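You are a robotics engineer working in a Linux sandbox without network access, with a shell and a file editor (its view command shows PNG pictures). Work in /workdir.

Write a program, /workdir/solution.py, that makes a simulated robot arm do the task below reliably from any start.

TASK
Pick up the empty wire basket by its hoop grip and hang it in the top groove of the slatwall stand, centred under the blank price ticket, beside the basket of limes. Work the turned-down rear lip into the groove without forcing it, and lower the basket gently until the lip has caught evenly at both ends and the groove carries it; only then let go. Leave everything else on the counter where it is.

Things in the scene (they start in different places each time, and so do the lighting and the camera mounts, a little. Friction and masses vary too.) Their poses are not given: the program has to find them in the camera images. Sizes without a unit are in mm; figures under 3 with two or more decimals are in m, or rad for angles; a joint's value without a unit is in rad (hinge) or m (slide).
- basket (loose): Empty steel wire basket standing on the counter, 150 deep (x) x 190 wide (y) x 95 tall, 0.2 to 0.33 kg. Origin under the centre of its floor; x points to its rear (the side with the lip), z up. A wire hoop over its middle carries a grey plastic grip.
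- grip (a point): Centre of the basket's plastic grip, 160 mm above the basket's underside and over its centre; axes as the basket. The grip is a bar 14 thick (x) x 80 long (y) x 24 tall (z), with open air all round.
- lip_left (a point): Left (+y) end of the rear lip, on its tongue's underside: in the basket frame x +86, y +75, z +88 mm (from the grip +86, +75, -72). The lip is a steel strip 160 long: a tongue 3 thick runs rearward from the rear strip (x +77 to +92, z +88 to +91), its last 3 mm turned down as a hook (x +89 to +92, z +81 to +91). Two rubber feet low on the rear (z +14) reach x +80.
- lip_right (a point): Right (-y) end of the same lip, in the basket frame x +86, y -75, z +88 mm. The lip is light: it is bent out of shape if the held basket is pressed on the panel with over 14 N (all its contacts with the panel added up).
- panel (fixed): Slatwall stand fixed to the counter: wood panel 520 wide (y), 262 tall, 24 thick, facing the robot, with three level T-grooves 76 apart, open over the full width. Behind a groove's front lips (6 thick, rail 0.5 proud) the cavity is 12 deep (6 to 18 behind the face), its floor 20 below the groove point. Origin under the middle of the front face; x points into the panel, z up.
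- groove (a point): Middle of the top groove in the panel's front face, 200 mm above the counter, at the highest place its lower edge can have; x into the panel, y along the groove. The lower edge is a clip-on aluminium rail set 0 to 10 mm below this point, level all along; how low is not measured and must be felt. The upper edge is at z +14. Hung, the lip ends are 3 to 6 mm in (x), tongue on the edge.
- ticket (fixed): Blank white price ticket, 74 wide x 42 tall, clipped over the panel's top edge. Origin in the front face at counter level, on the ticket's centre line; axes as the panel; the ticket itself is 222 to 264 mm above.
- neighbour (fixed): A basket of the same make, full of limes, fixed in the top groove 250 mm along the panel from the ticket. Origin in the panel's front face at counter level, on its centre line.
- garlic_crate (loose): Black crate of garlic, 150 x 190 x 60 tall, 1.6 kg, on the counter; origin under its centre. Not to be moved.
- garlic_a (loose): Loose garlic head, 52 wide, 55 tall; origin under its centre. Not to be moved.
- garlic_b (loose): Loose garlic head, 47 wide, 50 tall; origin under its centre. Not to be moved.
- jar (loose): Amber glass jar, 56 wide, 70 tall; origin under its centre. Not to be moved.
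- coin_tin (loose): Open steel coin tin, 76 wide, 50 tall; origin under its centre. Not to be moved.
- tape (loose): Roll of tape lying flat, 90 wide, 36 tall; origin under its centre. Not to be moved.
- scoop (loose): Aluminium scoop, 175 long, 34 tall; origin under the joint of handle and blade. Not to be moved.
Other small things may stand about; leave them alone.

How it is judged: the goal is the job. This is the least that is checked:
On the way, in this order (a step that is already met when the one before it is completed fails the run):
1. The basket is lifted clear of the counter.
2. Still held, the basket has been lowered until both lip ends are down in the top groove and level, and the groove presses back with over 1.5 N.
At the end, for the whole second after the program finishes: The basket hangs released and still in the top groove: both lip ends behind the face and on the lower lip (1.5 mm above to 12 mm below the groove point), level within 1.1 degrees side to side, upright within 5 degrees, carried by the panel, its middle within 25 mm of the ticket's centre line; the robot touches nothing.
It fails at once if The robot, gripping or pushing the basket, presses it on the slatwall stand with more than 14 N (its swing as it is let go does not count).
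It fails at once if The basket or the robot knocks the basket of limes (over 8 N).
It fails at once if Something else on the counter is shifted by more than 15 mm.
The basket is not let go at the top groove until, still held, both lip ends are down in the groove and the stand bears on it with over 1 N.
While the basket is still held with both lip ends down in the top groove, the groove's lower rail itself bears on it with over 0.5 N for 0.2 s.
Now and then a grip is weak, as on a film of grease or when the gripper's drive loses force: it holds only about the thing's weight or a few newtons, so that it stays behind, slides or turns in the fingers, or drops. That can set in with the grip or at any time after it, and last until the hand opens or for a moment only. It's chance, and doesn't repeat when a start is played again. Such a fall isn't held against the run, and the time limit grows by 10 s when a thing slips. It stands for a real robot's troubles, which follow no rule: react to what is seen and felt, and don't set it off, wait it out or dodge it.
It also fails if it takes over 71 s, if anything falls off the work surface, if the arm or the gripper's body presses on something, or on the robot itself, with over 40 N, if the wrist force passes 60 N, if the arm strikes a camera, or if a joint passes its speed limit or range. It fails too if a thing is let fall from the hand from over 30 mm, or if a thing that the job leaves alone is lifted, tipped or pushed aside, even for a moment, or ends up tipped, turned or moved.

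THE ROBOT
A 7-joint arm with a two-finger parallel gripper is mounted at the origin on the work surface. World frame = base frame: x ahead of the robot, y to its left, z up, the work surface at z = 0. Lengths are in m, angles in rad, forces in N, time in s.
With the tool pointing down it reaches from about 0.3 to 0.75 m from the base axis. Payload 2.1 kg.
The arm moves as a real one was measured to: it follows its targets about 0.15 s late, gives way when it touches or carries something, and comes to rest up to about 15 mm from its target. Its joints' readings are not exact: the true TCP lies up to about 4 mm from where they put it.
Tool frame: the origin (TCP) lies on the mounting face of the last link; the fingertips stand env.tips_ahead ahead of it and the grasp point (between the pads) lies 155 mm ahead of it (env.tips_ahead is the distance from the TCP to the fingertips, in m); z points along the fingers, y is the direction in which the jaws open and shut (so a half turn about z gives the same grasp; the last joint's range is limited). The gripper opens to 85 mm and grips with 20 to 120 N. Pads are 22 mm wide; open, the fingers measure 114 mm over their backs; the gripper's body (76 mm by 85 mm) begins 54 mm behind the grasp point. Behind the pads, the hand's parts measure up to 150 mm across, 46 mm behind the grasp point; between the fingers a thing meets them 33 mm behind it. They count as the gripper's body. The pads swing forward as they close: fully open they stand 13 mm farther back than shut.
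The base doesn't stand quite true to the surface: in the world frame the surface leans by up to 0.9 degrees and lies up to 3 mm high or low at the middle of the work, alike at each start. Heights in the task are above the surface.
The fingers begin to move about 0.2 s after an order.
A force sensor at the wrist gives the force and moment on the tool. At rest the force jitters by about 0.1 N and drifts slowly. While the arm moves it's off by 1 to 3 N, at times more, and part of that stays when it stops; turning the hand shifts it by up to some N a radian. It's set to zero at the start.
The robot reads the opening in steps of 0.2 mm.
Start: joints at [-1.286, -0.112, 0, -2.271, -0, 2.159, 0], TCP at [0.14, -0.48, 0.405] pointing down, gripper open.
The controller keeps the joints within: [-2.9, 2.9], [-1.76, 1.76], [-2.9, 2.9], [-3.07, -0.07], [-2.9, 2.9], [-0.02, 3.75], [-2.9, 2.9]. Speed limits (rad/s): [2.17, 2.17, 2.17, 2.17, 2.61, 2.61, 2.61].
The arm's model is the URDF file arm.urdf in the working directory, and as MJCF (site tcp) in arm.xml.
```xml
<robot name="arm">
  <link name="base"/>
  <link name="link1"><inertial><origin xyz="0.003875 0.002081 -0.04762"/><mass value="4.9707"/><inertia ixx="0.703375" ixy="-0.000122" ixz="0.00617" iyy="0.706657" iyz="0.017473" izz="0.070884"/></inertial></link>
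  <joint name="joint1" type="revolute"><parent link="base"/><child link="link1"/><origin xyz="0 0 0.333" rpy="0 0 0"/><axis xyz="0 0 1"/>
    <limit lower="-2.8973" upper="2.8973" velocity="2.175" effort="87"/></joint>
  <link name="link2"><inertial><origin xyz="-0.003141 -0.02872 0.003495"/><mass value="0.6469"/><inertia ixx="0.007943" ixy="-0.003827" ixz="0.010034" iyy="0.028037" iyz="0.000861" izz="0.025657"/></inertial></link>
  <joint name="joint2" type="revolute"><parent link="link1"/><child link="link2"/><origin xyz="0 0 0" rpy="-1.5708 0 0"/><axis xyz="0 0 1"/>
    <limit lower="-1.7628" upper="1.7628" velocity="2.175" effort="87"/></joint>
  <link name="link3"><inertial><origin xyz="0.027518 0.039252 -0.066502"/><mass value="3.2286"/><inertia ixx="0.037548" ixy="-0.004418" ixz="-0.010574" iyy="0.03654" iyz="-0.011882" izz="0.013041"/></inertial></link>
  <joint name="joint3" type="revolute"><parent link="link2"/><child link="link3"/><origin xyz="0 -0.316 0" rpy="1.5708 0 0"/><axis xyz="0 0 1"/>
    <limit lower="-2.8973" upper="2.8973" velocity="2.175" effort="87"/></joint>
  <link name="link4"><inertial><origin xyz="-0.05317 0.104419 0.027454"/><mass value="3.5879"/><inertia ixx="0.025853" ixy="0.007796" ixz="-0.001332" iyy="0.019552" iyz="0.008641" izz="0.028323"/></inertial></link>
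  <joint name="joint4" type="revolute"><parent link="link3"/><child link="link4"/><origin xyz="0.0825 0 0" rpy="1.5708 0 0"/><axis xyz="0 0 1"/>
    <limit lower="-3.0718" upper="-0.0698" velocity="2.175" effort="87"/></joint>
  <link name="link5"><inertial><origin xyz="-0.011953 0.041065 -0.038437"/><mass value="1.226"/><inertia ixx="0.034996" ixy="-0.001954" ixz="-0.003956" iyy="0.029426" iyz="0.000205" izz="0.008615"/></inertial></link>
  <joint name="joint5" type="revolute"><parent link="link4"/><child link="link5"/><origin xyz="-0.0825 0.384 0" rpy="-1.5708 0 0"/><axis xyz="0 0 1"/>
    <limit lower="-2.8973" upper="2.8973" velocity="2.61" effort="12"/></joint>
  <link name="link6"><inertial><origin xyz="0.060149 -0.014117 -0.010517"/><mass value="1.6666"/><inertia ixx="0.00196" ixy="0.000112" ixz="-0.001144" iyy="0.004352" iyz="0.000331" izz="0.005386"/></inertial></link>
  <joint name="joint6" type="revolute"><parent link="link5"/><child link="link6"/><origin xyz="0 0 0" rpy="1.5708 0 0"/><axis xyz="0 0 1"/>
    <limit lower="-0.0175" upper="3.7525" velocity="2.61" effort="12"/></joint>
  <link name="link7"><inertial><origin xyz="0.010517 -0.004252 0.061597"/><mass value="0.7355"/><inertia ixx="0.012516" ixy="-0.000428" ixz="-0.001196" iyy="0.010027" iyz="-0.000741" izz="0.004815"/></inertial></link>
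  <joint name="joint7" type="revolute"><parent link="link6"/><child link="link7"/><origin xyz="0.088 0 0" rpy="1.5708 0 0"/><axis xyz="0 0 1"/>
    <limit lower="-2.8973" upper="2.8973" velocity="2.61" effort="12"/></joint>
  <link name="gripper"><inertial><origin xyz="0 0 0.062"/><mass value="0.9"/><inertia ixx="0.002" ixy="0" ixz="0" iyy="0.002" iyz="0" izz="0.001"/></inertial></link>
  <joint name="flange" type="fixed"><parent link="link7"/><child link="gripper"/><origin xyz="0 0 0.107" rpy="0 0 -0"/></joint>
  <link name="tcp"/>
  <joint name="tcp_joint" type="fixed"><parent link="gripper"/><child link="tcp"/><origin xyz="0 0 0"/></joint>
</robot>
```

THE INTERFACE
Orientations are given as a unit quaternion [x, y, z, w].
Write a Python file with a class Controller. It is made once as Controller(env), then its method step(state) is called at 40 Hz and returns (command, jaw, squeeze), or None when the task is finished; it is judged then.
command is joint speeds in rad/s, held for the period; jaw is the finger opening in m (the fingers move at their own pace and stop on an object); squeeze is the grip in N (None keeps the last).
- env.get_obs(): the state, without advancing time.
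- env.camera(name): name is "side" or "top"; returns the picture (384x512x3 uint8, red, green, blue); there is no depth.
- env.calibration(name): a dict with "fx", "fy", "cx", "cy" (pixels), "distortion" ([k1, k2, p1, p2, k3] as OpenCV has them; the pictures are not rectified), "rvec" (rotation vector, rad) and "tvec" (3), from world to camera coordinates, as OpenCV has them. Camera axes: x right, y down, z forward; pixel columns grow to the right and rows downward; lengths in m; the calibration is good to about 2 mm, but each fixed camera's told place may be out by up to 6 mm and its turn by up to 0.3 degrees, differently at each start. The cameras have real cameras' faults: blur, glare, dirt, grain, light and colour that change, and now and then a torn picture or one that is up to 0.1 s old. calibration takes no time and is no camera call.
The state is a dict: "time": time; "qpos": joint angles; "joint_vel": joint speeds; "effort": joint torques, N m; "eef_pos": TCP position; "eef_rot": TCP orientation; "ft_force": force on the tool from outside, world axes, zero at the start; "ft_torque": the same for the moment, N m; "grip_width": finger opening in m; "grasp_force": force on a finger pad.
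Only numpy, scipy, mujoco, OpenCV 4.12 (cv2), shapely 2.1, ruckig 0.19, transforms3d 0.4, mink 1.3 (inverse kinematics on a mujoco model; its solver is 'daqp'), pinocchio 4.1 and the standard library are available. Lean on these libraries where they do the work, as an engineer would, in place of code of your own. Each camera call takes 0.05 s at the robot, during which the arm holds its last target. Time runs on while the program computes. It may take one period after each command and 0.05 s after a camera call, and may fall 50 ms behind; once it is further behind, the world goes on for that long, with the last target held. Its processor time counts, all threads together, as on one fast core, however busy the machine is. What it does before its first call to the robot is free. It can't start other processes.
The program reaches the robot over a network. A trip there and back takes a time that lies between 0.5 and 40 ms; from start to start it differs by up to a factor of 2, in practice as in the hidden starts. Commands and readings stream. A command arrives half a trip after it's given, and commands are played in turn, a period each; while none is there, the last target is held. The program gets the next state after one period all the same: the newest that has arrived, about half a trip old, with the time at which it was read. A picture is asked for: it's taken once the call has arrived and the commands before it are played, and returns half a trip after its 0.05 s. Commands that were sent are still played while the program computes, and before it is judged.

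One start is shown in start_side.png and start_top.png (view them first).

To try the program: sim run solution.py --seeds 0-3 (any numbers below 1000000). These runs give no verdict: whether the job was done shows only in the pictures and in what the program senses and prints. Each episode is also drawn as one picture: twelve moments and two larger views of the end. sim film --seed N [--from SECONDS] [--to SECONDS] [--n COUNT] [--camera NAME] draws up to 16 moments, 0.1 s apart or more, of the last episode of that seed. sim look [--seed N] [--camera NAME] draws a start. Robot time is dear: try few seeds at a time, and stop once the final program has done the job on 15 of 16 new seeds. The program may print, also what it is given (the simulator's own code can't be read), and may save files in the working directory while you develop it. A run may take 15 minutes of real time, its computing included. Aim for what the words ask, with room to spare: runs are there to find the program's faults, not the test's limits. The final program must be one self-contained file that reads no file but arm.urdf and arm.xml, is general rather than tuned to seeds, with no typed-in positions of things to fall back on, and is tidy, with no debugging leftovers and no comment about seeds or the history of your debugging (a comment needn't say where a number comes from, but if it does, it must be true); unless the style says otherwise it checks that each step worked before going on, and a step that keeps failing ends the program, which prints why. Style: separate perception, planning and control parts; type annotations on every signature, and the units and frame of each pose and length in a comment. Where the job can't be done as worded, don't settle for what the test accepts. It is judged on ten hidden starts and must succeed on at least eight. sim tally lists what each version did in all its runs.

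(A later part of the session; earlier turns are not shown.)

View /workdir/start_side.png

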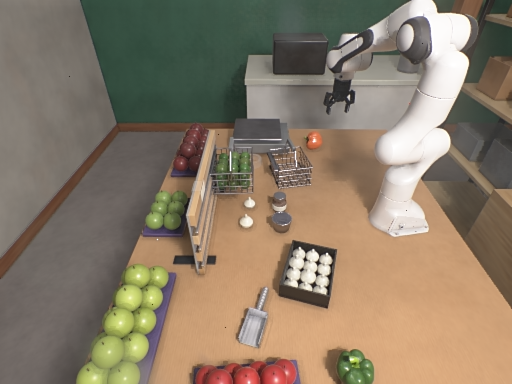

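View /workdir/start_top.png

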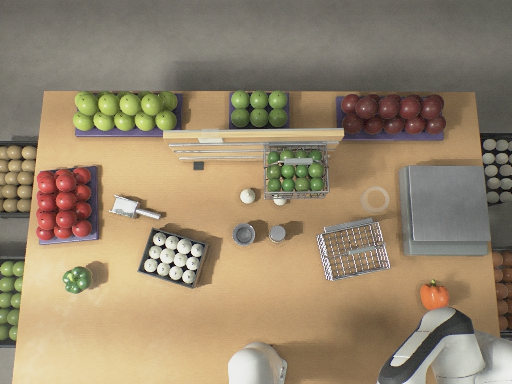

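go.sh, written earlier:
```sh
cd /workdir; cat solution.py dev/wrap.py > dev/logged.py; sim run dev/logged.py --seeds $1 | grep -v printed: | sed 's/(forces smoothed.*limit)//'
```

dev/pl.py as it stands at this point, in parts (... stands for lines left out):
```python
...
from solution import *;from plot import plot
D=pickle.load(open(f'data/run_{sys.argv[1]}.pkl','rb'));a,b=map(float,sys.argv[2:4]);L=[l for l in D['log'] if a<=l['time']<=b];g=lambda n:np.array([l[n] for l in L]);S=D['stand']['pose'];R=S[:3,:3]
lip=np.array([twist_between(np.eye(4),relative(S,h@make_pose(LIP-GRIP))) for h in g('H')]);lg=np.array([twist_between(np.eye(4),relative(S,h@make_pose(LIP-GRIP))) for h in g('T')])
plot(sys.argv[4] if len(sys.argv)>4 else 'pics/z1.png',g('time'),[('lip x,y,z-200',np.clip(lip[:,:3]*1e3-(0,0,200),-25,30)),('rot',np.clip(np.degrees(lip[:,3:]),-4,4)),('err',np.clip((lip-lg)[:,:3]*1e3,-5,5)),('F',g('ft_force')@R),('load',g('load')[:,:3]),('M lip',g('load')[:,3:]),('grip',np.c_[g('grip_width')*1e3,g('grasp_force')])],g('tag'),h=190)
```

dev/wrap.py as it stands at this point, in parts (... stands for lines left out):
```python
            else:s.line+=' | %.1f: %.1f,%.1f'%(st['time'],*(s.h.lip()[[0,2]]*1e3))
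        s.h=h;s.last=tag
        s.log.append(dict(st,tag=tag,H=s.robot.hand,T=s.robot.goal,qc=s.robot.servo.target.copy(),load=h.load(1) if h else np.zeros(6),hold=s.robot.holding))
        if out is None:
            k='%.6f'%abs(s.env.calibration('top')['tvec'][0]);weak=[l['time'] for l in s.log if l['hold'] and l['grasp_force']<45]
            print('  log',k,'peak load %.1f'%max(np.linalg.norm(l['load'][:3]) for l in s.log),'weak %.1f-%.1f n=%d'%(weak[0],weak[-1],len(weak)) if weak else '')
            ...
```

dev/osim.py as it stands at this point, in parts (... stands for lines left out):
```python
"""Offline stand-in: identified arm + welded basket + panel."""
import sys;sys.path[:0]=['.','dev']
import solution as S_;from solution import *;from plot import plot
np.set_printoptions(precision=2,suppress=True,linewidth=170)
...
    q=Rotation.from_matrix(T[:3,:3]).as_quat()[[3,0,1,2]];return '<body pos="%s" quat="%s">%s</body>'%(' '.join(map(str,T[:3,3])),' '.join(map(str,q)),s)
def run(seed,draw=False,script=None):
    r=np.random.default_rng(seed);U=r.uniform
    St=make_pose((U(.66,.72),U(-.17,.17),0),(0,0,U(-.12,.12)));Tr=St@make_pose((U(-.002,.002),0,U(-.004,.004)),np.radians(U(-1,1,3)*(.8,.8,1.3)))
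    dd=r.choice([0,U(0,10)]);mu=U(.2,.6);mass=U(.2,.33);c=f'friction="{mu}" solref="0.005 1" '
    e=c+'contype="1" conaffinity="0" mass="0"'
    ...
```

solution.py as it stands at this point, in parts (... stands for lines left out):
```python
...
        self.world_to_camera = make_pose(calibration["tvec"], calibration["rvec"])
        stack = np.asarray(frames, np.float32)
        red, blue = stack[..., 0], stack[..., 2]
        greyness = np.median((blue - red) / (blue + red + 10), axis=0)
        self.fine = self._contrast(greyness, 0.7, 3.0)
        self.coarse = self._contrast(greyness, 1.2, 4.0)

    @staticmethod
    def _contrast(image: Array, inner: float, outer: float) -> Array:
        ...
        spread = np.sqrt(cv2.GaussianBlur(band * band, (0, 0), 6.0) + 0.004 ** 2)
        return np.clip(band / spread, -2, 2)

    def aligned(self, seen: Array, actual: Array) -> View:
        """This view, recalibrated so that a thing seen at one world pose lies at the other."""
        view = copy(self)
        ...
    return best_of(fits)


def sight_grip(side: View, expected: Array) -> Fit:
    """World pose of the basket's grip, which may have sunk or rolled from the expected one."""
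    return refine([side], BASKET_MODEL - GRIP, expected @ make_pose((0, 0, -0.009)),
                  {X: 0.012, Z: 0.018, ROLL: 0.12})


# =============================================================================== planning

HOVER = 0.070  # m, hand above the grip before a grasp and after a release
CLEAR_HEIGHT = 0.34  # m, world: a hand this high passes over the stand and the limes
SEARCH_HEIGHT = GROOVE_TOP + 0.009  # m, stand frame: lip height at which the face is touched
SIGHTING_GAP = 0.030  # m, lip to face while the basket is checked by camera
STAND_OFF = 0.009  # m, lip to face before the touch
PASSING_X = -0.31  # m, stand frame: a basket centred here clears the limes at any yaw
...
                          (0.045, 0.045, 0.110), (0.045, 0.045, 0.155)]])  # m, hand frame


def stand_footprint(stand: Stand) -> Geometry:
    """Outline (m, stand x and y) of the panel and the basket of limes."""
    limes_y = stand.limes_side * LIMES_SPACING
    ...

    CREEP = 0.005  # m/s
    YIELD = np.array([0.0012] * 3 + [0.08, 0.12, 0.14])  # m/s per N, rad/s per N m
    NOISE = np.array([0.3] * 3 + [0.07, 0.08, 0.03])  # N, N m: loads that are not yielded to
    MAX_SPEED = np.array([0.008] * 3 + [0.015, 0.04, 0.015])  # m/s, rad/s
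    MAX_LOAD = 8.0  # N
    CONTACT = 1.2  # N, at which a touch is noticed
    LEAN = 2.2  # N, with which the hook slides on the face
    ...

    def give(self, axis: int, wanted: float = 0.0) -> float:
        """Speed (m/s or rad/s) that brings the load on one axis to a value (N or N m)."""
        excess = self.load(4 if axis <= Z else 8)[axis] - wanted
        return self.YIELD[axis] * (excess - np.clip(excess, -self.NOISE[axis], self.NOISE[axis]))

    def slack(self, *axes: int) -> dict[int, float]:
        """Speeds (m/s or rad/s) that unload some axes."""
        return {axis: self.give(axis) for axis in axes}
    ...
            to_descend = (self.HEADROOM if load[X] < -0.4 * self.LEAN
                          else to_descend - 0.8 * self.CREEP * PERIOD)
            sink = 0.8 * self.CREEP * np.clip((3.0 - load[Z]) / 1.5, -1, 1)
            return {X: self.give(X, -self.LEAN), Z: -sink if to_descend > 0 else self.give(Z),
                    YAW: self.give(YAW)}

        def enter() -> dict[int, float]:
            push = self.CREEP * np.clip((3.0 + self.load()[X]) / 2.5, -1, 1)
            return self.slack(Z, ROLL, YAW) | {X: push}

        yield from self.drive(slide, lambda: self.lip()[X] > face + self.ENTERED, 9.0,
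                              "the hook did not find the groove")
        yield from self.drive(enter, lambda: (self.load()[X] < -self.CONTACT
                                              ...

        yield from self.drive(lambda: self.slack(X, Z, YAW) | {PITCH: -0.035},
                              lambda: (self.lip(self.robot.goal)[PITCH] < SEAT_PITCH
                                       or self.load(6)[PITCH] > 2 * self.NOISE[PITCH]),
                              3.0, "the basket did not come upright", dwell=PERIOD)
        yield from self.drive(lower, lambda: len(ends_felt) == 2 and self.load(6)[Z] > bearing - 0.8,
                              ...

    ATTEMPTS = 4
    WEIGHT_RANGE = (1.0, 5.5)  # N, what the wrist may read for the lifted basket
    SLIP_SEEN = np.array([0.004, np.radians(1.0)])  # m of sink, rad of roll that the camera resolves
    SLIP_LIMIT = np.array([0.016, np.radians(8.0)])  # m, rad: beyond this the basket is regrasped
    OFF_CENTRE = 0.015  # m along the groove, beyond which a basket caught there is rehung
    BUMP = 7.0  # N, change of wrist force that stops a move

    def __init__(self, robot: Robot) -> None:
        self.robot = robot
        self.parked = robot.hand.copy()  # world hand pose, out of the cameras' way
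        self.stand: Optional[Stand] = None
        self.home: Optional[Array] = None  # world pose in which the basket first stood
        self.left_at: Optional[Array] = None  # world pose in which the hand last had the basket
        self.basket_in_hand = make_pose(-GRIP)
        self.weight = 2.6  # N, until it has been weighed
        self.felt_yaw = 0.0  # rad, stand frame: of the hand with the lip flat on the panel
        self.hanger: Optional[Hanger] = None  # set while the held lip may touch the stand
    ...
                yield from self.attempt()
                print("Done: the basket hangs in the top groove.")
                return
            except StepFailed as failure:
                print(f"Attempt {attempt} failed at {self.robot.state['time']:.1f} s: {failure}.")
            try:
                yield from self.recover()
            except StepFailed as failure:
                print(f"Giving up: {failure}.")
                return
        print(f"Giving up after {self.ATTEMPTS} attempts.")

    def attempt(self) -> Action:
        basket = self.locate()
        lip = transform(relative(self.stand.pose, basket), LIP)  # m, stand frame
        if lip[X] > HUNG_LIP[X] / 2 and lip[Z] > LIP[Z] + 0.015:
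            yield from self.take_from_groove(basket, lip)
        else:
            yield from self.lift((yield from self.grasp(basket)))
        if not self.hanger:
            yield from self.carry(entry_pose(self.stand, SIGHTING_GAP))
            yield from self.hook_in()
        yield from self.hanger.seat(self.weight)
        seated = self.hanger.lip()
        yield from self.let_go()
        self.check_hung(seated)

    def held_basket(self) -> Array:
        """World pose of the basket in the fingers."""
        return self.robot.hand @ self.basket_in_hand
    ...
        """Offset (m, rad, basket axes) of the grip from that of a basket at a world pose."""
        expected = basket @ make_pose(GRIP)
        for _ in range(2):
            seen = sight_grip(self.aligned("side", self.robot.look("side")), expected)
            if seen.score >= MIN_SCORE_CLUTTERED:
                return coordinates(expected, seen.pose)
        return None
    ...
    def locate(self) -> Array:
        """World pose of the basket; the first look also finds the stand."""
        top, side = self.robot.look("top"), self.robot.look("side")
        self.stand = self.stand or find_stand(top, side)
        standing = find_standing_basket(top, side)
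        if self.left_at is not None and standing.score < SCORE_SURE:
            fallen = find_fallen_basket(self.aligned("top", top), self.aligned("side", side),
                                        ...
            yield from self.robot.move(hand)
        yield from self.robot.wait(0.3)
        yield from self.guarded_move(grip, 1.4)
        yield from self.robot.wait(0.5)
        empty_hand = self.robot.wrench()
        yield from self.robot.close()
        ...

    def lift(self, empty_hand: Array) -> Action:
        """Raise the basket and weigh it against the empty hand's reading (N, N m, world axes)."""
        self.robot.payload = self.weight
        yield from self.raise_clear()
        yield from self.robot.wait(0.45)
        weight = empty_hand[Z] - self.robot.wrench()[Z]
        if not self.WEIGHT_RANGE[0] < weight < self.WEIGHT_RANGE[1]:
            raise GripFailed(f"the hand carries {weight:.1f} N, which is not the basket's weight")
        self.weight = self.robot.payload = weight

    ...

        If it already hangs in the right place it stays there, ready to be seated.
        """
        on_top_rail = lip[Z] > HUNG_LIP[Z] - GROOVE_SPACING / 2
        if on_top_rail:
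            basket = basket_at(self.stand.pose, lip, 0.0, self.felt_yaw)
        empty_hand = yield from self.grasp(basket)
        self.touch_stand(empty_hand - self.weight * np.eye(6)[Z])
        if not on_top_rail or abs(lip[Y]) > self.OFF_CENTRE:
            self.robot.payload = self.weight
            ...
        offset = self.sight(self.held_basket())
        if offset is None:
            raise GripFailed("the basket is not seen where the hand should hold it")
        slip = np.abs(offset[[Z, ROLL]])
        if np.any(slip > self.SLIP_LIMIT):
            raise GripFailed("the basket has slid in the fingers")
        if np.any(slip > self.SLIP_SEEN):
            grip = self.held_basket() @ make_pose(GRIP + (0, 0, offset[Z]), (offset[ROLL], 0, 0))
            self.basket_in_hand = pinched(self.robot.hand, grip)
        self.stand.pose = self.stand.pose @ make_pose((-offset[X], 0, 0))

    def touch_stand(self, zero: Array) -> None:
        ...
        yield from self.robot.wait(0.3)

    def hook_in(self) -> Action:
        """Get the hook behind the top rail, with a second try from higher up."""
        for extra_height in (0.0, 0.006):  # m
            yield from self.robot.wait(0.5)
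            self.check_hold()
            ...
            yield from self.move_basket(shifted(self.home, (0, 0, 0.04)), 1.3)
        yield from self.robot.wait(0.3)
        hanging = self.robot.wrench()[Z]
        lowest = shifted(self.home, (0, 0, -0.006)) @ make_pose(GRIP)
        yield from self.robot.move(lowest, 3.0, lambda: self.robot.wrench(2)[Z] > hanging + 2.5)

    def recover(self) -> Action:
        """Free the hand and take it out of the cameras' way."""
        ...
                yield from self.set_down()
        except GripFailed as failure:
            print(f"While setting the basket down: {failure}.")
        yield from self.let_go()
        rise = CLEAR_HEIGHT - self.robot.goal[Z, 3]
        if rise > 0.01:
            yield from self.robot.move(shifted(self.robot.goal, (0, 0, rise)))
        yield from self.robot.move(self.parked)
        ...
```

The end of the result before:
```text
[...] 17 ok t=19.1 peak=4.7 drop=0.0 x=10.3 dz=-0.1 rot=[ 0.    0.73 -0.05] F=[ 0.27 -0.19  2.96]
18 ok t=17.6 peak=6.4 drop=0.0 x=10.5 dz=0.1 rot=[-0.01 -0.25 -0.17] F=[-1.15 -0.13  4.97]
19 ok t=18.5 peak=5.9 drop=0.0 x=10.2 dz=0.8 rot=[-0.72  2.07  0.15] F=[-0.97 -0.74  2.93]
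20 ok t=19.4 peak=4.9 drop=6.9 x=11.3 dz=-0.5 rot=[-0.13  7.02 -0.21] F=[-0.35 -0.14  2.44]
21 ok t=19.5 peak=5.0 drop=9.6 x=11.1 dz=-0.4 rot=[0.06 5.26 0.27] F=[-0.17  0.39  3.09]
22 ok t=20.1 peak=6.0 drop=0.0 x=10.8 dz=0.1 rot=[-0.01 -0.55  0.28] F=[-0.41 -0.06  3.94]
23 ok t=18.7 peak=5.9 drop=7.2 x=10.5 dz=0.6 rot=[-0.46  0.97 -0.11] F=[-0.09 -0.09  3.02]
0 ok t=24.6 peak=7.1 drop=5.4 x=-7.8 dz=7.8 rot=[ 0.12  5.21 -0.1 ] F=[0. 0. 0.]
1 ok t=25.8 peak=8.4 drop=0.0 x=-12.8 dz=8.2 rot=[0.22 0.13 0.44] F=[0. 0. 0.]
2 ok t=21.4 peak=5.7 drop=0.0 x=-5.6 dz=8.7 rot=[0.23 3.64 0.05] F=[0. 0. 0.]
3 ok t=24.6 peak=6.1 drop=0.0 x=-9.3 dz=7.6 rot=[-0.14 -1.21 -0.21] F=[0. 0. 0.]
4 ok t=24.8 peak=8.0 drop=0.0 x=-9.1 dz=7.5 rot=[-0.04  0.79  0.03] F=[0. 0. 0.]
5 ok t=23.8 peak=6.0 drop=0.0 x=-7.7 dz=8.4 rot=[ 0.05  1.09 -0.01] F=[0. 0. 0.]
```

```bash
cd /workdir; python3 - <<'E'
s=open('solution.py').read()
def rep(a,b):
    global s
    assert s.count(a)==1,(s.count(a),a)
    s=s.replace(a,b)
rep("[0.07, 0.08, 0.03]","[0.07, 0.20, 0.03]")
rep("> 2 * self.NOISE[PITCH]","> self.NOISE[PITCH]")
rep("    MAX_LOAD = 8.0","    MAX_TURN = np.radians(3.0)  # rad from square, beyond which the lip no longer yields\n    MAX_LOAD = 8.0")
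rep("""[axis] - wanted
""","""[axis] - wanted
        if axis > Z and np.sign(excess) * self.lip(self.robot.goal)[axis] > self.MAX_TURN:
            return 0.0
""")
open('solution.py','w').write(s)
E
export OMP_NUM_THREADS=1; python3 dev/osim.py 1 24 | sort -t= -k3 -n | tail -5; bash dev/go.sh 3-6
```

```text
22 ok t=20.1 peak=6.0 drop=0.0 x=10.8 dz=0.0 rot=[ 0.01 -0.06  0.32] F=[0.94 0.11 2.27]
0 ok t=19.8 peak=6.1 drop=5.4 x=10.8 dz=-0.2 rot=[0.03 2.5  0.02] F=[-0.33  0.04  2.71]
14 ok t=20.1 peak=6.2 drop=4.7 x=10.0 dz=-0.1 rot=[0.01 0.96 0.25] F=[-1.23 -0.03  3.51]
4 ok t=18.5 peak=6.8 drop=0.0 x=10.5 dz=0.0 rot=[0.02 0.04 0.01] F=[ 0.44 -0.15  2.55]
10 ok t=19.1 peak=6.9 drop=4.3 x=10.2 dz=1.0 rot=[0.74 0.37 0.06] F=[-1.49  0.72  3.18]
seed 3: ran (35.28 s, 1.03 s of it while the program computed)
  peaks : {'wrist_N': 4.02, 'joint_speed': 0.47}
      sight 0.55 [ 0.3  0.  -3.6 -1.  -0.  -0. ]
      lip t:x,z  | 15.3: -2.7,222.8 | 21.8: 15.6,209.8 | 26.2: 14.6,191.6 | 28.1: 9.6,192.8 
      seated 31.6 [ 10.6  -0.1 191.5  -0.1   0.7  -1.2] [-0.3  0.1  4.3 -0.2  2.4 -0.1] w 3.2
      sight 0.67 [ 0.8  0.  -4.3 -1.2 -0.   0. ]
    Done: the basket hangs in the top groove.
      log 0.013791 peak load 4.5 
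seed 4: ran (35.13 s, 1.01 s of it while the program computed)
  peaks : {'wrist_N': 3.53, 'joint_speed': 0.78}
      sight 0.62 [-2.8 -0.  -0.8  0.5  0.   0. ]
      lip t:x,z  | 15.5: -0.1,222.7 | 21.4: 17.2,211.4 | 25.6: 16.2,195.2 | 27.6: 11.4,196.3 
      seated 31.4 [ 12.2  -0.  194.7  -0.4   0.6  -1.3] [-0.7  0.1  3.7  0.1  0.6 -0.2] w 2.5
      sight 0.59 [ 2.5 -0.  -2.  -0.5  0.  -0. ]
    Done: the basket hangs in the top groove.
      log 0.033551 peak load 3.8 
seed 5: ran (33.47 s, 0.97 s of it while the program computed)
  peaks : {'wrist_N': 3.09, 'joint_speed': 0.45}
      sight 0.48 [ 0.9 -0.   0.9 -1.   0.   0. ]
      lip t:x,z  | 13.9: -0.2,222.8 | 20.4: 17.7,210.4 | 24.1: 16.7,196.6 | 26.0: 11.7,198.0 
      seated 29.8 [ 13.    0.2 196.6  -0.2   0.6  -0.4] [-0.2 -0.4  3.5  0.5  0.7 -0.1] w 2.4
      sight 0.48 [ 3.9  0.   1.3 -1.1  0.  -0. ]
    Done: the basket hangs in the top groove.
      log 0.008978 peak load 3.7 
seed 6: stopped at 71.00 s: out of time (71.0 s, 1.39 s of it while the program computed)
  peaks : {'wrist_N': 4.12, 'joint_speed': 0.66}
      sight 0.46 [ 1.1 -0.  -9.3  5.6  0.   0. ]
    Trying the groove again: the hook did not find the groove.
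      sight 0.41 [-0.1  0.  -4.9  5.6  0.  -0. ]
    Attempt 1 failed at 42.2 s: the hook did not find the groove.
seed 3 drawn, picture: /workdir/pics/film_21_3.png
seed 4 drawn, picture: /workdir/pics/film_21_4.png
seed 5 drawn, picture: /workdir/pics/film_21_5.png
seed 6 drawn, picture: /workdir/pics/film_21_6.png
4 run
```

```bash
cd /workdir; ls data | grep run; sim film --seed 6 --from 5 --to 16 --n 12 --camera side
```

View /workdir/pics/film_21_6.png

```text
run_0.002623.pkl
run_0.008978.pkl
run_0.010511.pkl
run_0.013791.pkl
run_0.033551.pkl
run_0.037662.pkl
picture: /workdir/pics/part_0_6.png
```

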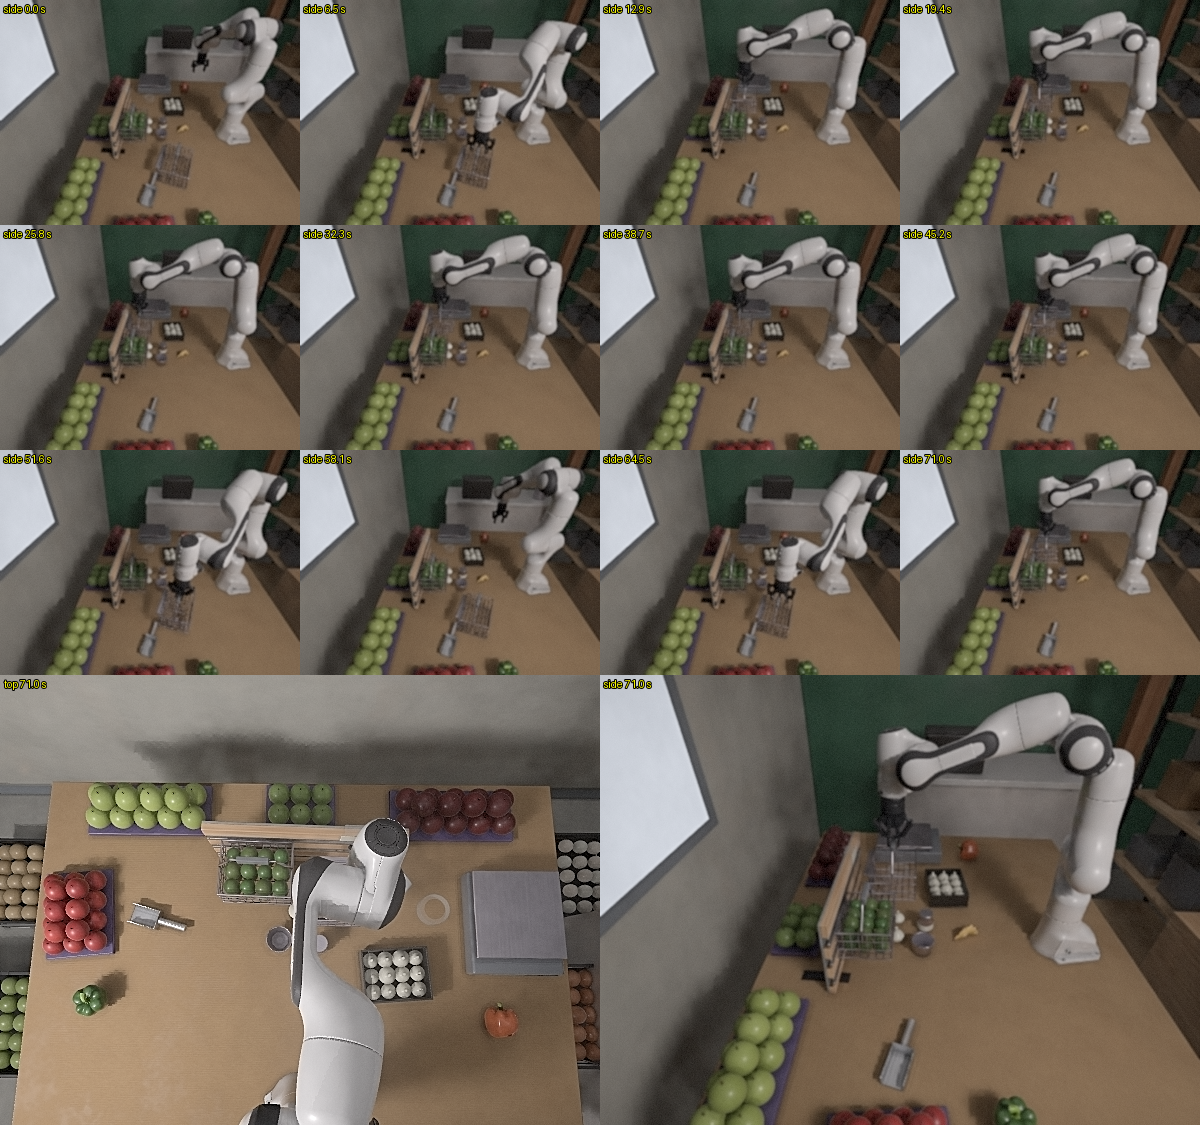

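```bash
cd /workdir; python3 - <<'E'
s=open('solution.py').read()
def rep(a,b):
    global s
    assert s.count(a)==1,(s.count(a),a)
    s=s.replace(a,b)
rep("""        greyness = np.median((blue - red) / (blue + red + 10), axis=0)
        self.fine = self._contrast(greyness, 0.7, 3.0)
        self.coarse = self._contrast(greyness, 1.2, 4.0)
""","""        self.greyness = np.median((blue - red) / (blue + red + 10), axis=0)
        self.fine = self._contrast(self.greyness, 0.7, 3.0)
        self.coarse = self._contrast(self.greyness, 1.2, 4.0)
""")
rep('''    def aligned(self, seen''','''    def without(self, background: View) -> View:
        """This view, with the fine detail that an earlier one also shows taken out."""
        view = copy(self)
        view.fine = self._contrast(self.greyness - background.greyness, 0.7, 3.0)
        return view

    def aligned(self, seen''')
open('solution.py','w').write(s)
E
cat > dev/ts.py <<'E'
import sys,pickle,glob;sys.path[:0]=['.','dev']
from solution import *
np.set_printoptions(precision=1,suppress=True,linewidth=170)
T=[]
for f in sorted(glob.glob('data/run_*')):
    D=pickle.load(open(f,'rb'));P=[p for p in D['pics'] if p[1]=='side'];st=Stand(**D['stand']);c=D['cal']['side'];bg=View(c,[p[2] for p in P[:5]])
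    for k in range(5,len(P),5):
        l=D['log'][P[k][0]-1]
        if not l['hold']:continue
        V=View(c,[p[2] for p in P[k:k+5]]).aligned(st.seen['side'],st.pose) if hasattr(st,'seen') else None
        o=''
        for v in(V,V.without(bg)):
            r=sight_grip(v,l['H']);cc=coordinates(l['H'],r.pose)
            alt=[refine([v],BASKET_MODEL-GRIP,l['H']@make_pose((0,0,z),(a,0,0)),{X:0,Z:0,ROLL:0}) for z in(-.024,-.016,-.008,0,.008) for a in(-.1,-.05,0,.05,.1)]
            a2=max([a.score for a in alt if (abs(coordinates(r.pose,a.pose))[[Z,ROLL]]>(.003,.02)).any()]+[0])
            o+=' | %.2f (2nd %.2f) %s'%(r.score,a2,cc[[X,Z,ROLL]]*(1e3,1e3,57.3))
            x,y=(v.project(l['H'][:3,3])-(50,25)).astype(int);T.append(cv2.resize(v.fine[y:y+90,x:x+100]*60+128,None,fx=2.5,fy=2.5))
        print(f[9:17],st.limes_side,o)
T+=[T[0]*0]*(-len(T)%6);cv2.imwrite('pics/z1.png',np.vstack([np.hstack(T[i:i+6]) for i in range(0,len(T),6)]))
E
mkdir -p data/old; mv data/run_0.002623.pkl data/run_0.037662.pkl data/run_0.010511.pkl data/old
sed -i "s/        if out is None:/        if out is None or 70.5<st['time']<70.526:/" dev/wrap.py
cat solution.py dev/wrap.py > dev/short.py; cat >> dev/short.py <<'E'
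def _run(self):
    yield from self.lift((yield from self.grasp(self.locate())))
    yield from self.carry(entry_pose(self.stand, SIGHTING_GAP))
    yield from self.robot.wait(.5)
    self.sight(self.held_basket())
Job.run=_run
E
sim run dev/short.py --seeds 6,9,11 | grep -v peaks; python3 dev/ts.py
```

View /workdir/pics/z1.png

```text
seed 6: ran (15.22 s, 0.9 s of it while the program computed)
  printed:
      sight 0.47 [ 1.  -0.  -9.2  5.5 -0.  -0. ]
      log 0.010013 peak load 0.0 
seed 9: stopped at 8.25 s: the program stopped with an error, or used up its computing time (8.25 s, 0.83 s of it while the program computed)
  printed:
    Traceback (most recent call last):
      File "/workdir/dev/short.py", line 1065, in step
        s.env.n=len(s.log);out=super().step(st);g=s.job;names=[]
                               ~~~~~~~~~~~~^^^^
      File "/workdir/dev/short.py", line 1044, in step
        next(self.job)
        ~~~~^^^^^^^^^^
      File "/workdir/dev/short.py", line 1081, in _run
        yield from self.lift((yield from self.grasp(self.locate())))
      File "/workdir/dev/short.py", line 904, in lift
        yield from self.raise_clear()
      File "/workdir/dev/short.py", line 913, in raise_clear
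        yield from self.move_basket(pose, 1.3)
      File "/workdir/dev/short.py", line 870, in move_basket
        yield from self.guarded_move(basket @ np.linalg.inv(self.basket_in_hand), slowness)
      File "/workdir/dev/short.py", line 865, in guarded_move
        if (yield from self.robot.move(hand, slowness, bumped)):
            ^^^^^^^^^^^^^^^^^^^^^^^^^^^^^^^^^^^^^^^^^^^^^^^^^^
      File "/workdir/dev/short.py", line 612, in move
        raise fault
    program.GripFailed: the basket slipped out of the fingers
seed 11: ran (14.92 s, 0.92 s of it while the program computed)
  printed:
      sight 0.49 [ 0.1  0.  -2.2 -0.3 -0.  -0. ]
      log 0.026008 peak load 0.0 
seed 6 drawn, picture: /workdir/pics/film_24_6.png
seed 9 drawn, picture: /workdir/pics/film_24_9.png
seed 11 drawn, picture: /workdir/pics/film_24_11.png
3 run
0.008978 1  | 0.48 (2nd 0.43) [ 0.   0.7 -1. ] | 0.48 (2nd 0.43) [-2.6  0.8 -1. ]
0.010013 1  | 0.47 (2nd 0.42) [ 1.  -9.3  5.5] | 0.56 (2nd 0.53) [-0.7 -3.4 -0.6]
0.013791 -1  | 0.55 (2nd 0.39) [ 0.  -4.  -0.9] | 0.55 (2nd 0.38) [ 0.5 -4.  -0.9]
0.026008 1  | 0.49 (2nd 0.47) [ 0.1 -2.2 -0.3] | 0.57 (2nd 0.51) [ 0.7 -2.4 -0.4]
0.033551 -1  | 0.62 (2nd 0.43) [-0.  -0.7  0.5] | 0.53 (2nd 0.43) [-0.6 -0.8  0.2]
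[ WARN:0@4.335] global loadsave.cpp:1063 imwrite_ Unsupported depth image for selected encoder is fallbacked to CV_8U.
```

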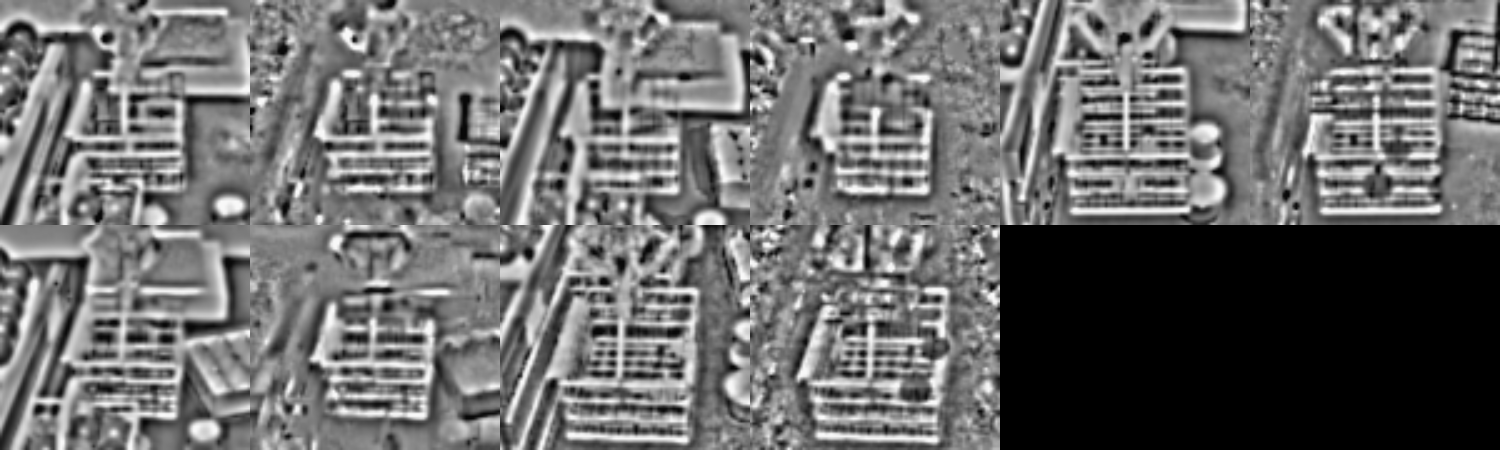

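```bash
cd /workdir; python3 - <<'E'
s=open('solution.py').read()
def rep(a,b):
    global s
    assert s.count(a)==1,(s.count(a),a)
    s=s.replace(a,b)
def between(a,b,new):
    global s
    i=s.index(a);j=s.index(b,i);s=s[:i]+new+s[j:]
between("def sight_grip(","# ====",'''def sight_grip(side: View, expected: Array) -> Fit:
    """World pose of the basket's grip, which may have sunk or rolled from the expected one.

    Roll shows poorly from the side, so it is believed only if it fits clearly better.
    """
    model, start = BASKET_MODEL - GRIP, expected @ make_pose((0, 0, -0.009))
    level = refine([side], model, start, {X: 0.012, Z: 0.018})
    rolled = refine([side], model, level.pose, {X: 0.003, Z: 0.018, ROLL: 0.21})
    return rolled if rolled.score > level.score + 0.10 else level


''')
between("    SLIP_SEEN =","    OFF_CENTRE",'''    EXTRA_HEIGHTS = (0.0, 0.006, 0.012)  # m, added to the search height in successive tries
    MAX_SINK = 0.016  # m, of the grip between the pads
    MAX_ROLL = np.radians(3.0)  # rad, of the basket as the camera sees it
''')
rep("""            seen = sight_grip(self.aligned("side", self.robot.look("side")), expected)
""","""            view = self.robot.look("side").without(self.background)
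            seen = sight_grip(self.aligned("side", view), expected)
""")
rep("""        self.stand = self.stand or find_stand(top, side)
""","""        if self.stand is None:
            self.stand, self.background = find_stand(top, side), side
""")
rep("""        self.home: Optional""","""        self.background: Optional[View] = None  # the side view before anything was moved
        self.home: Optional""")
rep("""        self.basket_in_hand = make_pose(-GRIP)
""","""        self.at_home = False  # the basket has just been set down there
        self.seated = False  # the rail bore the basket evenly when it was last let go
        self.basket_in_hand = make_pose(-GRIP)
""")
between("        slip = np.abs(","        self.stand.pose = self",'''        if offset[Z] < -self.MAX_SINK or abs(offset[ROLL]) > self.MAX_ROLL:
            raise GripFailed("the basket has slid in the fingers")
        self.basket_in_hand = self.basket_in_hand @ make_pose((0, 0, min(offset[Z], 0.0)))
''')
between("        basket = self.locate()\n","        if not self.hanger:",'''        basket = self.home if self.at_home else self.locate()
        lip = transform(relative(self.stand.pose, basket), LIP)  # m, stand frame
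        if self.seated and in_place(lip):
            return
        self.at_home = self.seated = False
        if in_a_groove(lip):
            yield from self.take_from_groove(basket, lip)
        else:
            empty_hand = yield from self.grasp(basket)
            yield from self.lift(empty_hand)
''')
rep("""        seated = self.hanger.lip()
        yield from self.let_go()
        self.check_hung(seated)
""","""        self.seated, lip = True, self.hanger.lip()
        yield from self.let_go()
        self.check_hung(lip)
""")
between("        on_top_rail = ","            self.robot.payload",'''        if in_place(lip):  # grasped upright, so that the pads ease the feet off the panel
            basket = basket_at(self.stand.pose, lip, 0.0, self.felt_yaw)
        empty_hand = yield from self.grasp(basket)
        self.touch_stand(empty_hand - self.weight * np.eye(6)[Z])
        if not in_place(lip):
''')
rep("    OFF_CENTRE = 0.015  # m along the groove, beyond which a basket caught there is rehung\n","")
rep('''def stand_footprint(''','''def in_a_groove(lip: Array) -> bool:
    """Whether a lip position (m, stand frame) lies behind the face and above the counter's hold."""
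    return lip[X] > HUNG_LIP[X] / 2 and lip[Z] > LIP[Z] + 0.015


def in_place(lip: Array) -> bool:
    """Whether a lip position (m, stand frame) is on the top rail, under the ticket."""
    return in_a_groove(lip) and abs(lip[Y]) < 0.015 and abs(lip[Z] - HUNG_LIP[Z]) < 0.015


def stand_footprint(''')
rep("lies behind the face and above the counter's hold","is behind the face, with the basket off the counter")
between('        """Get the hook behind the top rail, with',"            yield from self.robot.wait(0.5)",'''        """Get the hook behind the top rail, trying again from higher up if need be."""
        for extra_height in self.EXTRA_HEIGHTS:
''')
rep("""            except StepFailed as failure:
                if extra_height or isinstance(failure, GripFailed):
                    raise
                print(f"Trying the groove again: {failure}.")
            yield from self.leave_stand()
            yield from self.move_basket(entry_pose(self.stand, SIGHTING_GAP), 1.5)
""","""            except GripFailed:
                raise
            except StepFailed as failure:
                print(f"Backing out of the groove: {failure}.")
            yield from self.leave_stand()
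            yield from self.move_basket(entry_pose(self.stand, SIGHTING_GAP), 1.5)
        raise StepFailed("the lip could not be worked into the groove")
""")
rep("""        yield from self.robot.move(lowest, 3.0, lambda: self.robot.wrench(2)[Z] > hanging + 2.5)
""","""        self.at_home = yield from self.robot.move(
            lowest, 3.0, lambda: self.robot.wrench(2)[Z] > hanging + 2.0)
""")
rep("(0, 0, -0.006)) @","(0, 0, -0.008)) @")
rep("""        yield from self.let_go()
        rise =""","""        yield from self.let_go()
        if self.at_home:
            return
        rise =""")
rep("""            return {X: self.give(X, -self.LEAN), Z: -sink if to_descend > 0 else self.give(Z),
                    YAW: self.give(YAW)}
""","""            on_rail = load[Z] > 0.5 + 0.5 * abs(load[X])  # more than friction on the face
            return {X: self.give(X, -self.LEAN), Z: -sink if to_descend > 0 else self.give(Z),
                    ROLL: self.give(ROLL) if on_rail else 0.0, YAW: self.give(YAW)}
""")
rep("self.ENTERED, 9.0,","self.ENTERED, 11.0,")
open('solution.py','w').write(s)
s=open('dev/osim.py').read()
rep("(.8,.8,1.3)","(float(os.environ.get('ROLL',.8)),.8,1.5)");rep("import sys;","import sys,os;");rep("U(.2,.6)","U(.1,.45)")
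open('dev/osim.py','w').write(s)
E
export OMP_NUM_THREADS=1; ROLL=2.8 python3 dev/osim.py 1 32; python3 dev/ts.py 2>/dev/null
cat > dev/ts2.py <<'E'
import sys,pickle,glob;sys.path[:0]=['.','dev']
from solution import *
np.set_printoptions(precision=1,suppress=True,linewidth=170)
for f in sorted(glob.glob('data/run_*')):
    D=pickle.load(open(f,'rb'));P=[p for p in D['pics'] if p[1]=='side'];st=Stand(**D['stand']);c=D['cal']['side'];bg=View(c,[p[2] for p in P[:5]]);l=D['log'][P[5][0]-1]
    if not l['hold']:continue
    V=View(c,[p[2] for p in P[5:10]]).aligned(st.seen['side'],st.pose).without(bg);o=''
    for z,a in((10,0),(20,0),(0,4),(0,-4),(8,8)):
        E=l['H']@make_pose((0,0,z/1e3),(np.radians(a),0,0));r=sight_grip(V,E);o+=' | %.2f %s'%(r.score,coordinates(E,r.pose)[[Z,ROLL]]*(-1e3,-57.3))
    print(o)
E
python3 dev/ts2.py
```

```text
1 ok t=19.6 peak=5.1 drop=0.0 x=10.6 dz=0.6 rot=[0.45 0.06 0.15] F=[-0.62  0.09  2.91]
0 ok t=20.0 peak=5.2 drop=5.4 x=11.6 dz=1.4 rot=[-1.15  2.17 -0.08] F=[-0.17 -0.34  2.48]
1 ok t=19.6 peak=5.1 drop=0.0 x=10.6 dz=0.6 rot=[0.45 0.06 0.15] F=[-0.62  0.09  2.91]
2 ok t=18.7 peak=4.7 drop=0.0 x=10.9 dz=-0.1 rot=[ 0.01  1.04 -0.32] F=[-0.13  0.2   2.85]
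3 ok t=19.5 peak=4.6 drop=0.0 x=10.8 dz=0.0 rot=[-0.04  0.55 -0.04] F=[ 0.04 -0.09  4.21]
4 ok t=19.0 peak=3.9 drop=0.0 x=10.8 dz=0.1 rot=[-0.07  0.09 -0.26] F=[ 0.13 -0.59  3.42]
5 ok t=19.7 peak=4.7 drop=0.0 x=10.4 dz=0.0 rot=[-0.06  0.71 -0.48] F=[ 0.15 -0.08  3.5 ]
6 ok t=18.2 peak=5.0 drop=0.0 x=11.2 dz=-0.0 rot=[-0.    0.21 -0.14] F=[ 0.33 -0.24  4.48]
7 the hook did not find the groove t=15.2 peak=3.5 drop=0.0 x=-0.5 dz=-21.9 rot=[-2.09  3.3  -0.06] F=[-2.16 -0.17  0.41]
8 ok t=19.3 peak=3.0 drop=1.1 x=11.2 dz=-0.0 rot=[-0.02  0.58  0.22] F=[-0.15  0.13  2.82]
9 ok t=21.1 peak=11.2 drop=0.3 x=10.6 dz=0.8 rot=[-0.56  0.04 -0.04] F=[-0.04 -0.71  2.76]
10 ok t=18.2 peak=5.4 drop=4.3 x=10.9 dz=3.4 rot=[2.48 0.77 0.2 ] F=[-1.62  0.61  4.51]
11 ok t=23.0 peak=5.2 drop=9.5 x=10.5 dz=-0.1 rot=[ 0.03  1.41 -0.17] F=[0.2  0.2  3.59]
12 ok t=20.4 peak=7.7 drop=0.0 x=11.5 dz=-0.0 rot=[-0.01  0.13 -0.03] F=[-0.13  0.34  3.12]
13 ok t=21.5 peak=7.1 drop=0.0 x=11.1 dz=-0.0 rot=[-0.03  0.38  0.1 ] F=[-0.8   0.05  4.69]
14 ok t=20.4 peak=5.2 drop=4.7 x=10.2 dz=-0.0 rot=[-0.01  0.19 -0.28] F=[-1.46 -0.13  4.65]
15 ok t=22.1 peak=7.8 drop=0.0 x=10.4 dz=0.1 rot=[-0.05  0.15 -0.1 ] F=[-0.61 -0.54  3.69]
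16 ok t=23.4 peak=12.0 drop=0.0 x=11.3 dz=0.0 rot=[-0.03 -0.03  0.35] F=[ 0.43 -0.24  3.68]
17 ok t=19.3 peak=4.9 drop=0.0 x=10.8 dz=-0.0 rot=[-0.03  0.65 -0.01] F=[ 0.61 -0.32  3.63]
18 ok t=17.8 peak=4.5 drop=0.0 x=10.6 dz=0.0 rot=[ 0.02  0.29 -0.33] F=[ 0.35 -0.2   4.14]
19 ok t=21.7 peak=5.5 drop=0.0 x=10.1 dz=0.0 rot=[0.04 0.12 0.24] F=[1.31 0.13 3.17]
20 ok t=20.8 peak=4.3 drop=6.9 x=11.0 dz=-0.2 rot=[-0.06  3.64 -0.22] F=[-0.56 -0.19  2.53]
21 ok t=21.5 peak=4.8 drop=9.6 x=11.5 dz=-0.3 rot=[0.02 3.14 0.05] F=[-0.3   0.1   3.17]
22 ok t=23.4 peak=9.1 drop=0.0 x=10.4 dz=0.1 rot=[-0.04  0.01  0.08] F=[-0.08  0.12  2.65]
23 ok t=18.9 peak=4.3 drop=7.2 x=11.4 dz=1.7 rot=[-1.28  1.05 -0.11] F=[ 0.28 -0.53  3.54]
24 ok t=18.9 peak=4.4 drop=0.0 x=10.5 dz=0.0 rot=[ 0.03 -0.04 -0.23] F=[0.39 0.28 3.04]
25 ok t=22.3 peak=7.9 drop=0.0 x=11.0 dz=0.2 rot=[-0.07 -0.4   0.06] F=[ 1.14 -0.16  3.11]
26 ok t=18.9 peak=5.0 drop=0.0 x=10.2 dz=0.7 rot=[-0.55  0.37 -0.36] F=[-0.51  0.02  4.09]
27 ok t=19.9 peak=3.8 drop=2.9 x=10.2 dz=0.4 rot=[-0.37  1.47 -0.27] F=[-0.49 -0.6   3.59]
28 ok t=21.5 peak=4.4 drop=5.3 x=10.2 dz=0.0 rot=[-0.03 -0.01 -0.21] F=[-0.22 -0.43  3.99]
29 ok t=23.7 peak=10.3 drop=0.0 x=10.7 dz=-0.0 rot=[-0.04  0.74 -0.2 ] F=[ 0.57 -0.56  2.71]
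30 ok t=19.8 peak=4.2 drop=4.0 x=10.6 dz=-0.1 rot=[0.01 0.94 0.07] F=[0.12 0.53 3.96]
31 ok t=22.0 peak=4.2 drop=9.8 x=10.0 dz=-0.0 rot=[-0.06  1.34 -0.31] F=[ 0.62 -0.51  2.86]
0.008978 1  | 0.48 (2nd 0.43) [-0.5  2.  -0. ] | 0.47 (2nd 0.43) [-2.9  2.1 -0. ]
0.010013 1  | 0.42 (2nd 0.47) [ 0.7 -4.3  0. ] | 0.55 (2nd 0.53) [-0.8 -3.   0. ]
0.013791 -1  | 0.53 (2nd 0.39) [-0.  -2.3  0. ] | 0.53 (2nd 0.55) [ 0.5 -2.2  0. ]
0.026008 1  | 0.49 (2nd 0.47) [-0.1 -1.9 -0. ] | 0.57 (2nd 0.51) [ 0.5 -1.9 -0. ]
0.033551 -1  | 0.61 (2nd 0.43) [ 0.1 -1.8 -0. ] | 0.53 (2nd 0.43) [-0.6 -1.1 -0. ]
 | 0.47 [7.9 0. ] | 0.47 [17.9  0. ] | 0.39 [3.6 0. ] | 0.39 [1.1 0. ] | 0.42 [10.9  0. ]
 | 0.55 [13. -0.] | 0.55 [23. -0.] | 0.50 [ 6.6 -0. ] | 0.50 [ 4.5 -0. ] | 0.52 [14.8 -0. ]
 | 0.53 [12.2 -0. ] | 0.53 [22.2 -0. ] | 0.55 [3.8 4.9] | 0.55 [ 4.2 -3. ] | 0.55 [10.9  8.9]
 | 0.57 [11.9  0. ] | 0.57 [21.9  0. ] | 0.57 [2.3 4.4] | 0.57 [ 2.6 -3.6] | 0.51 [16.2 -0. ]
 | 0.53 [11.1  0. ] | 0.53 [21.1  0. ] | 0.53 [0.7 3.8] | 0.53 [ 0.8 -4.2] | 0.53 [7.7 7.8]
```

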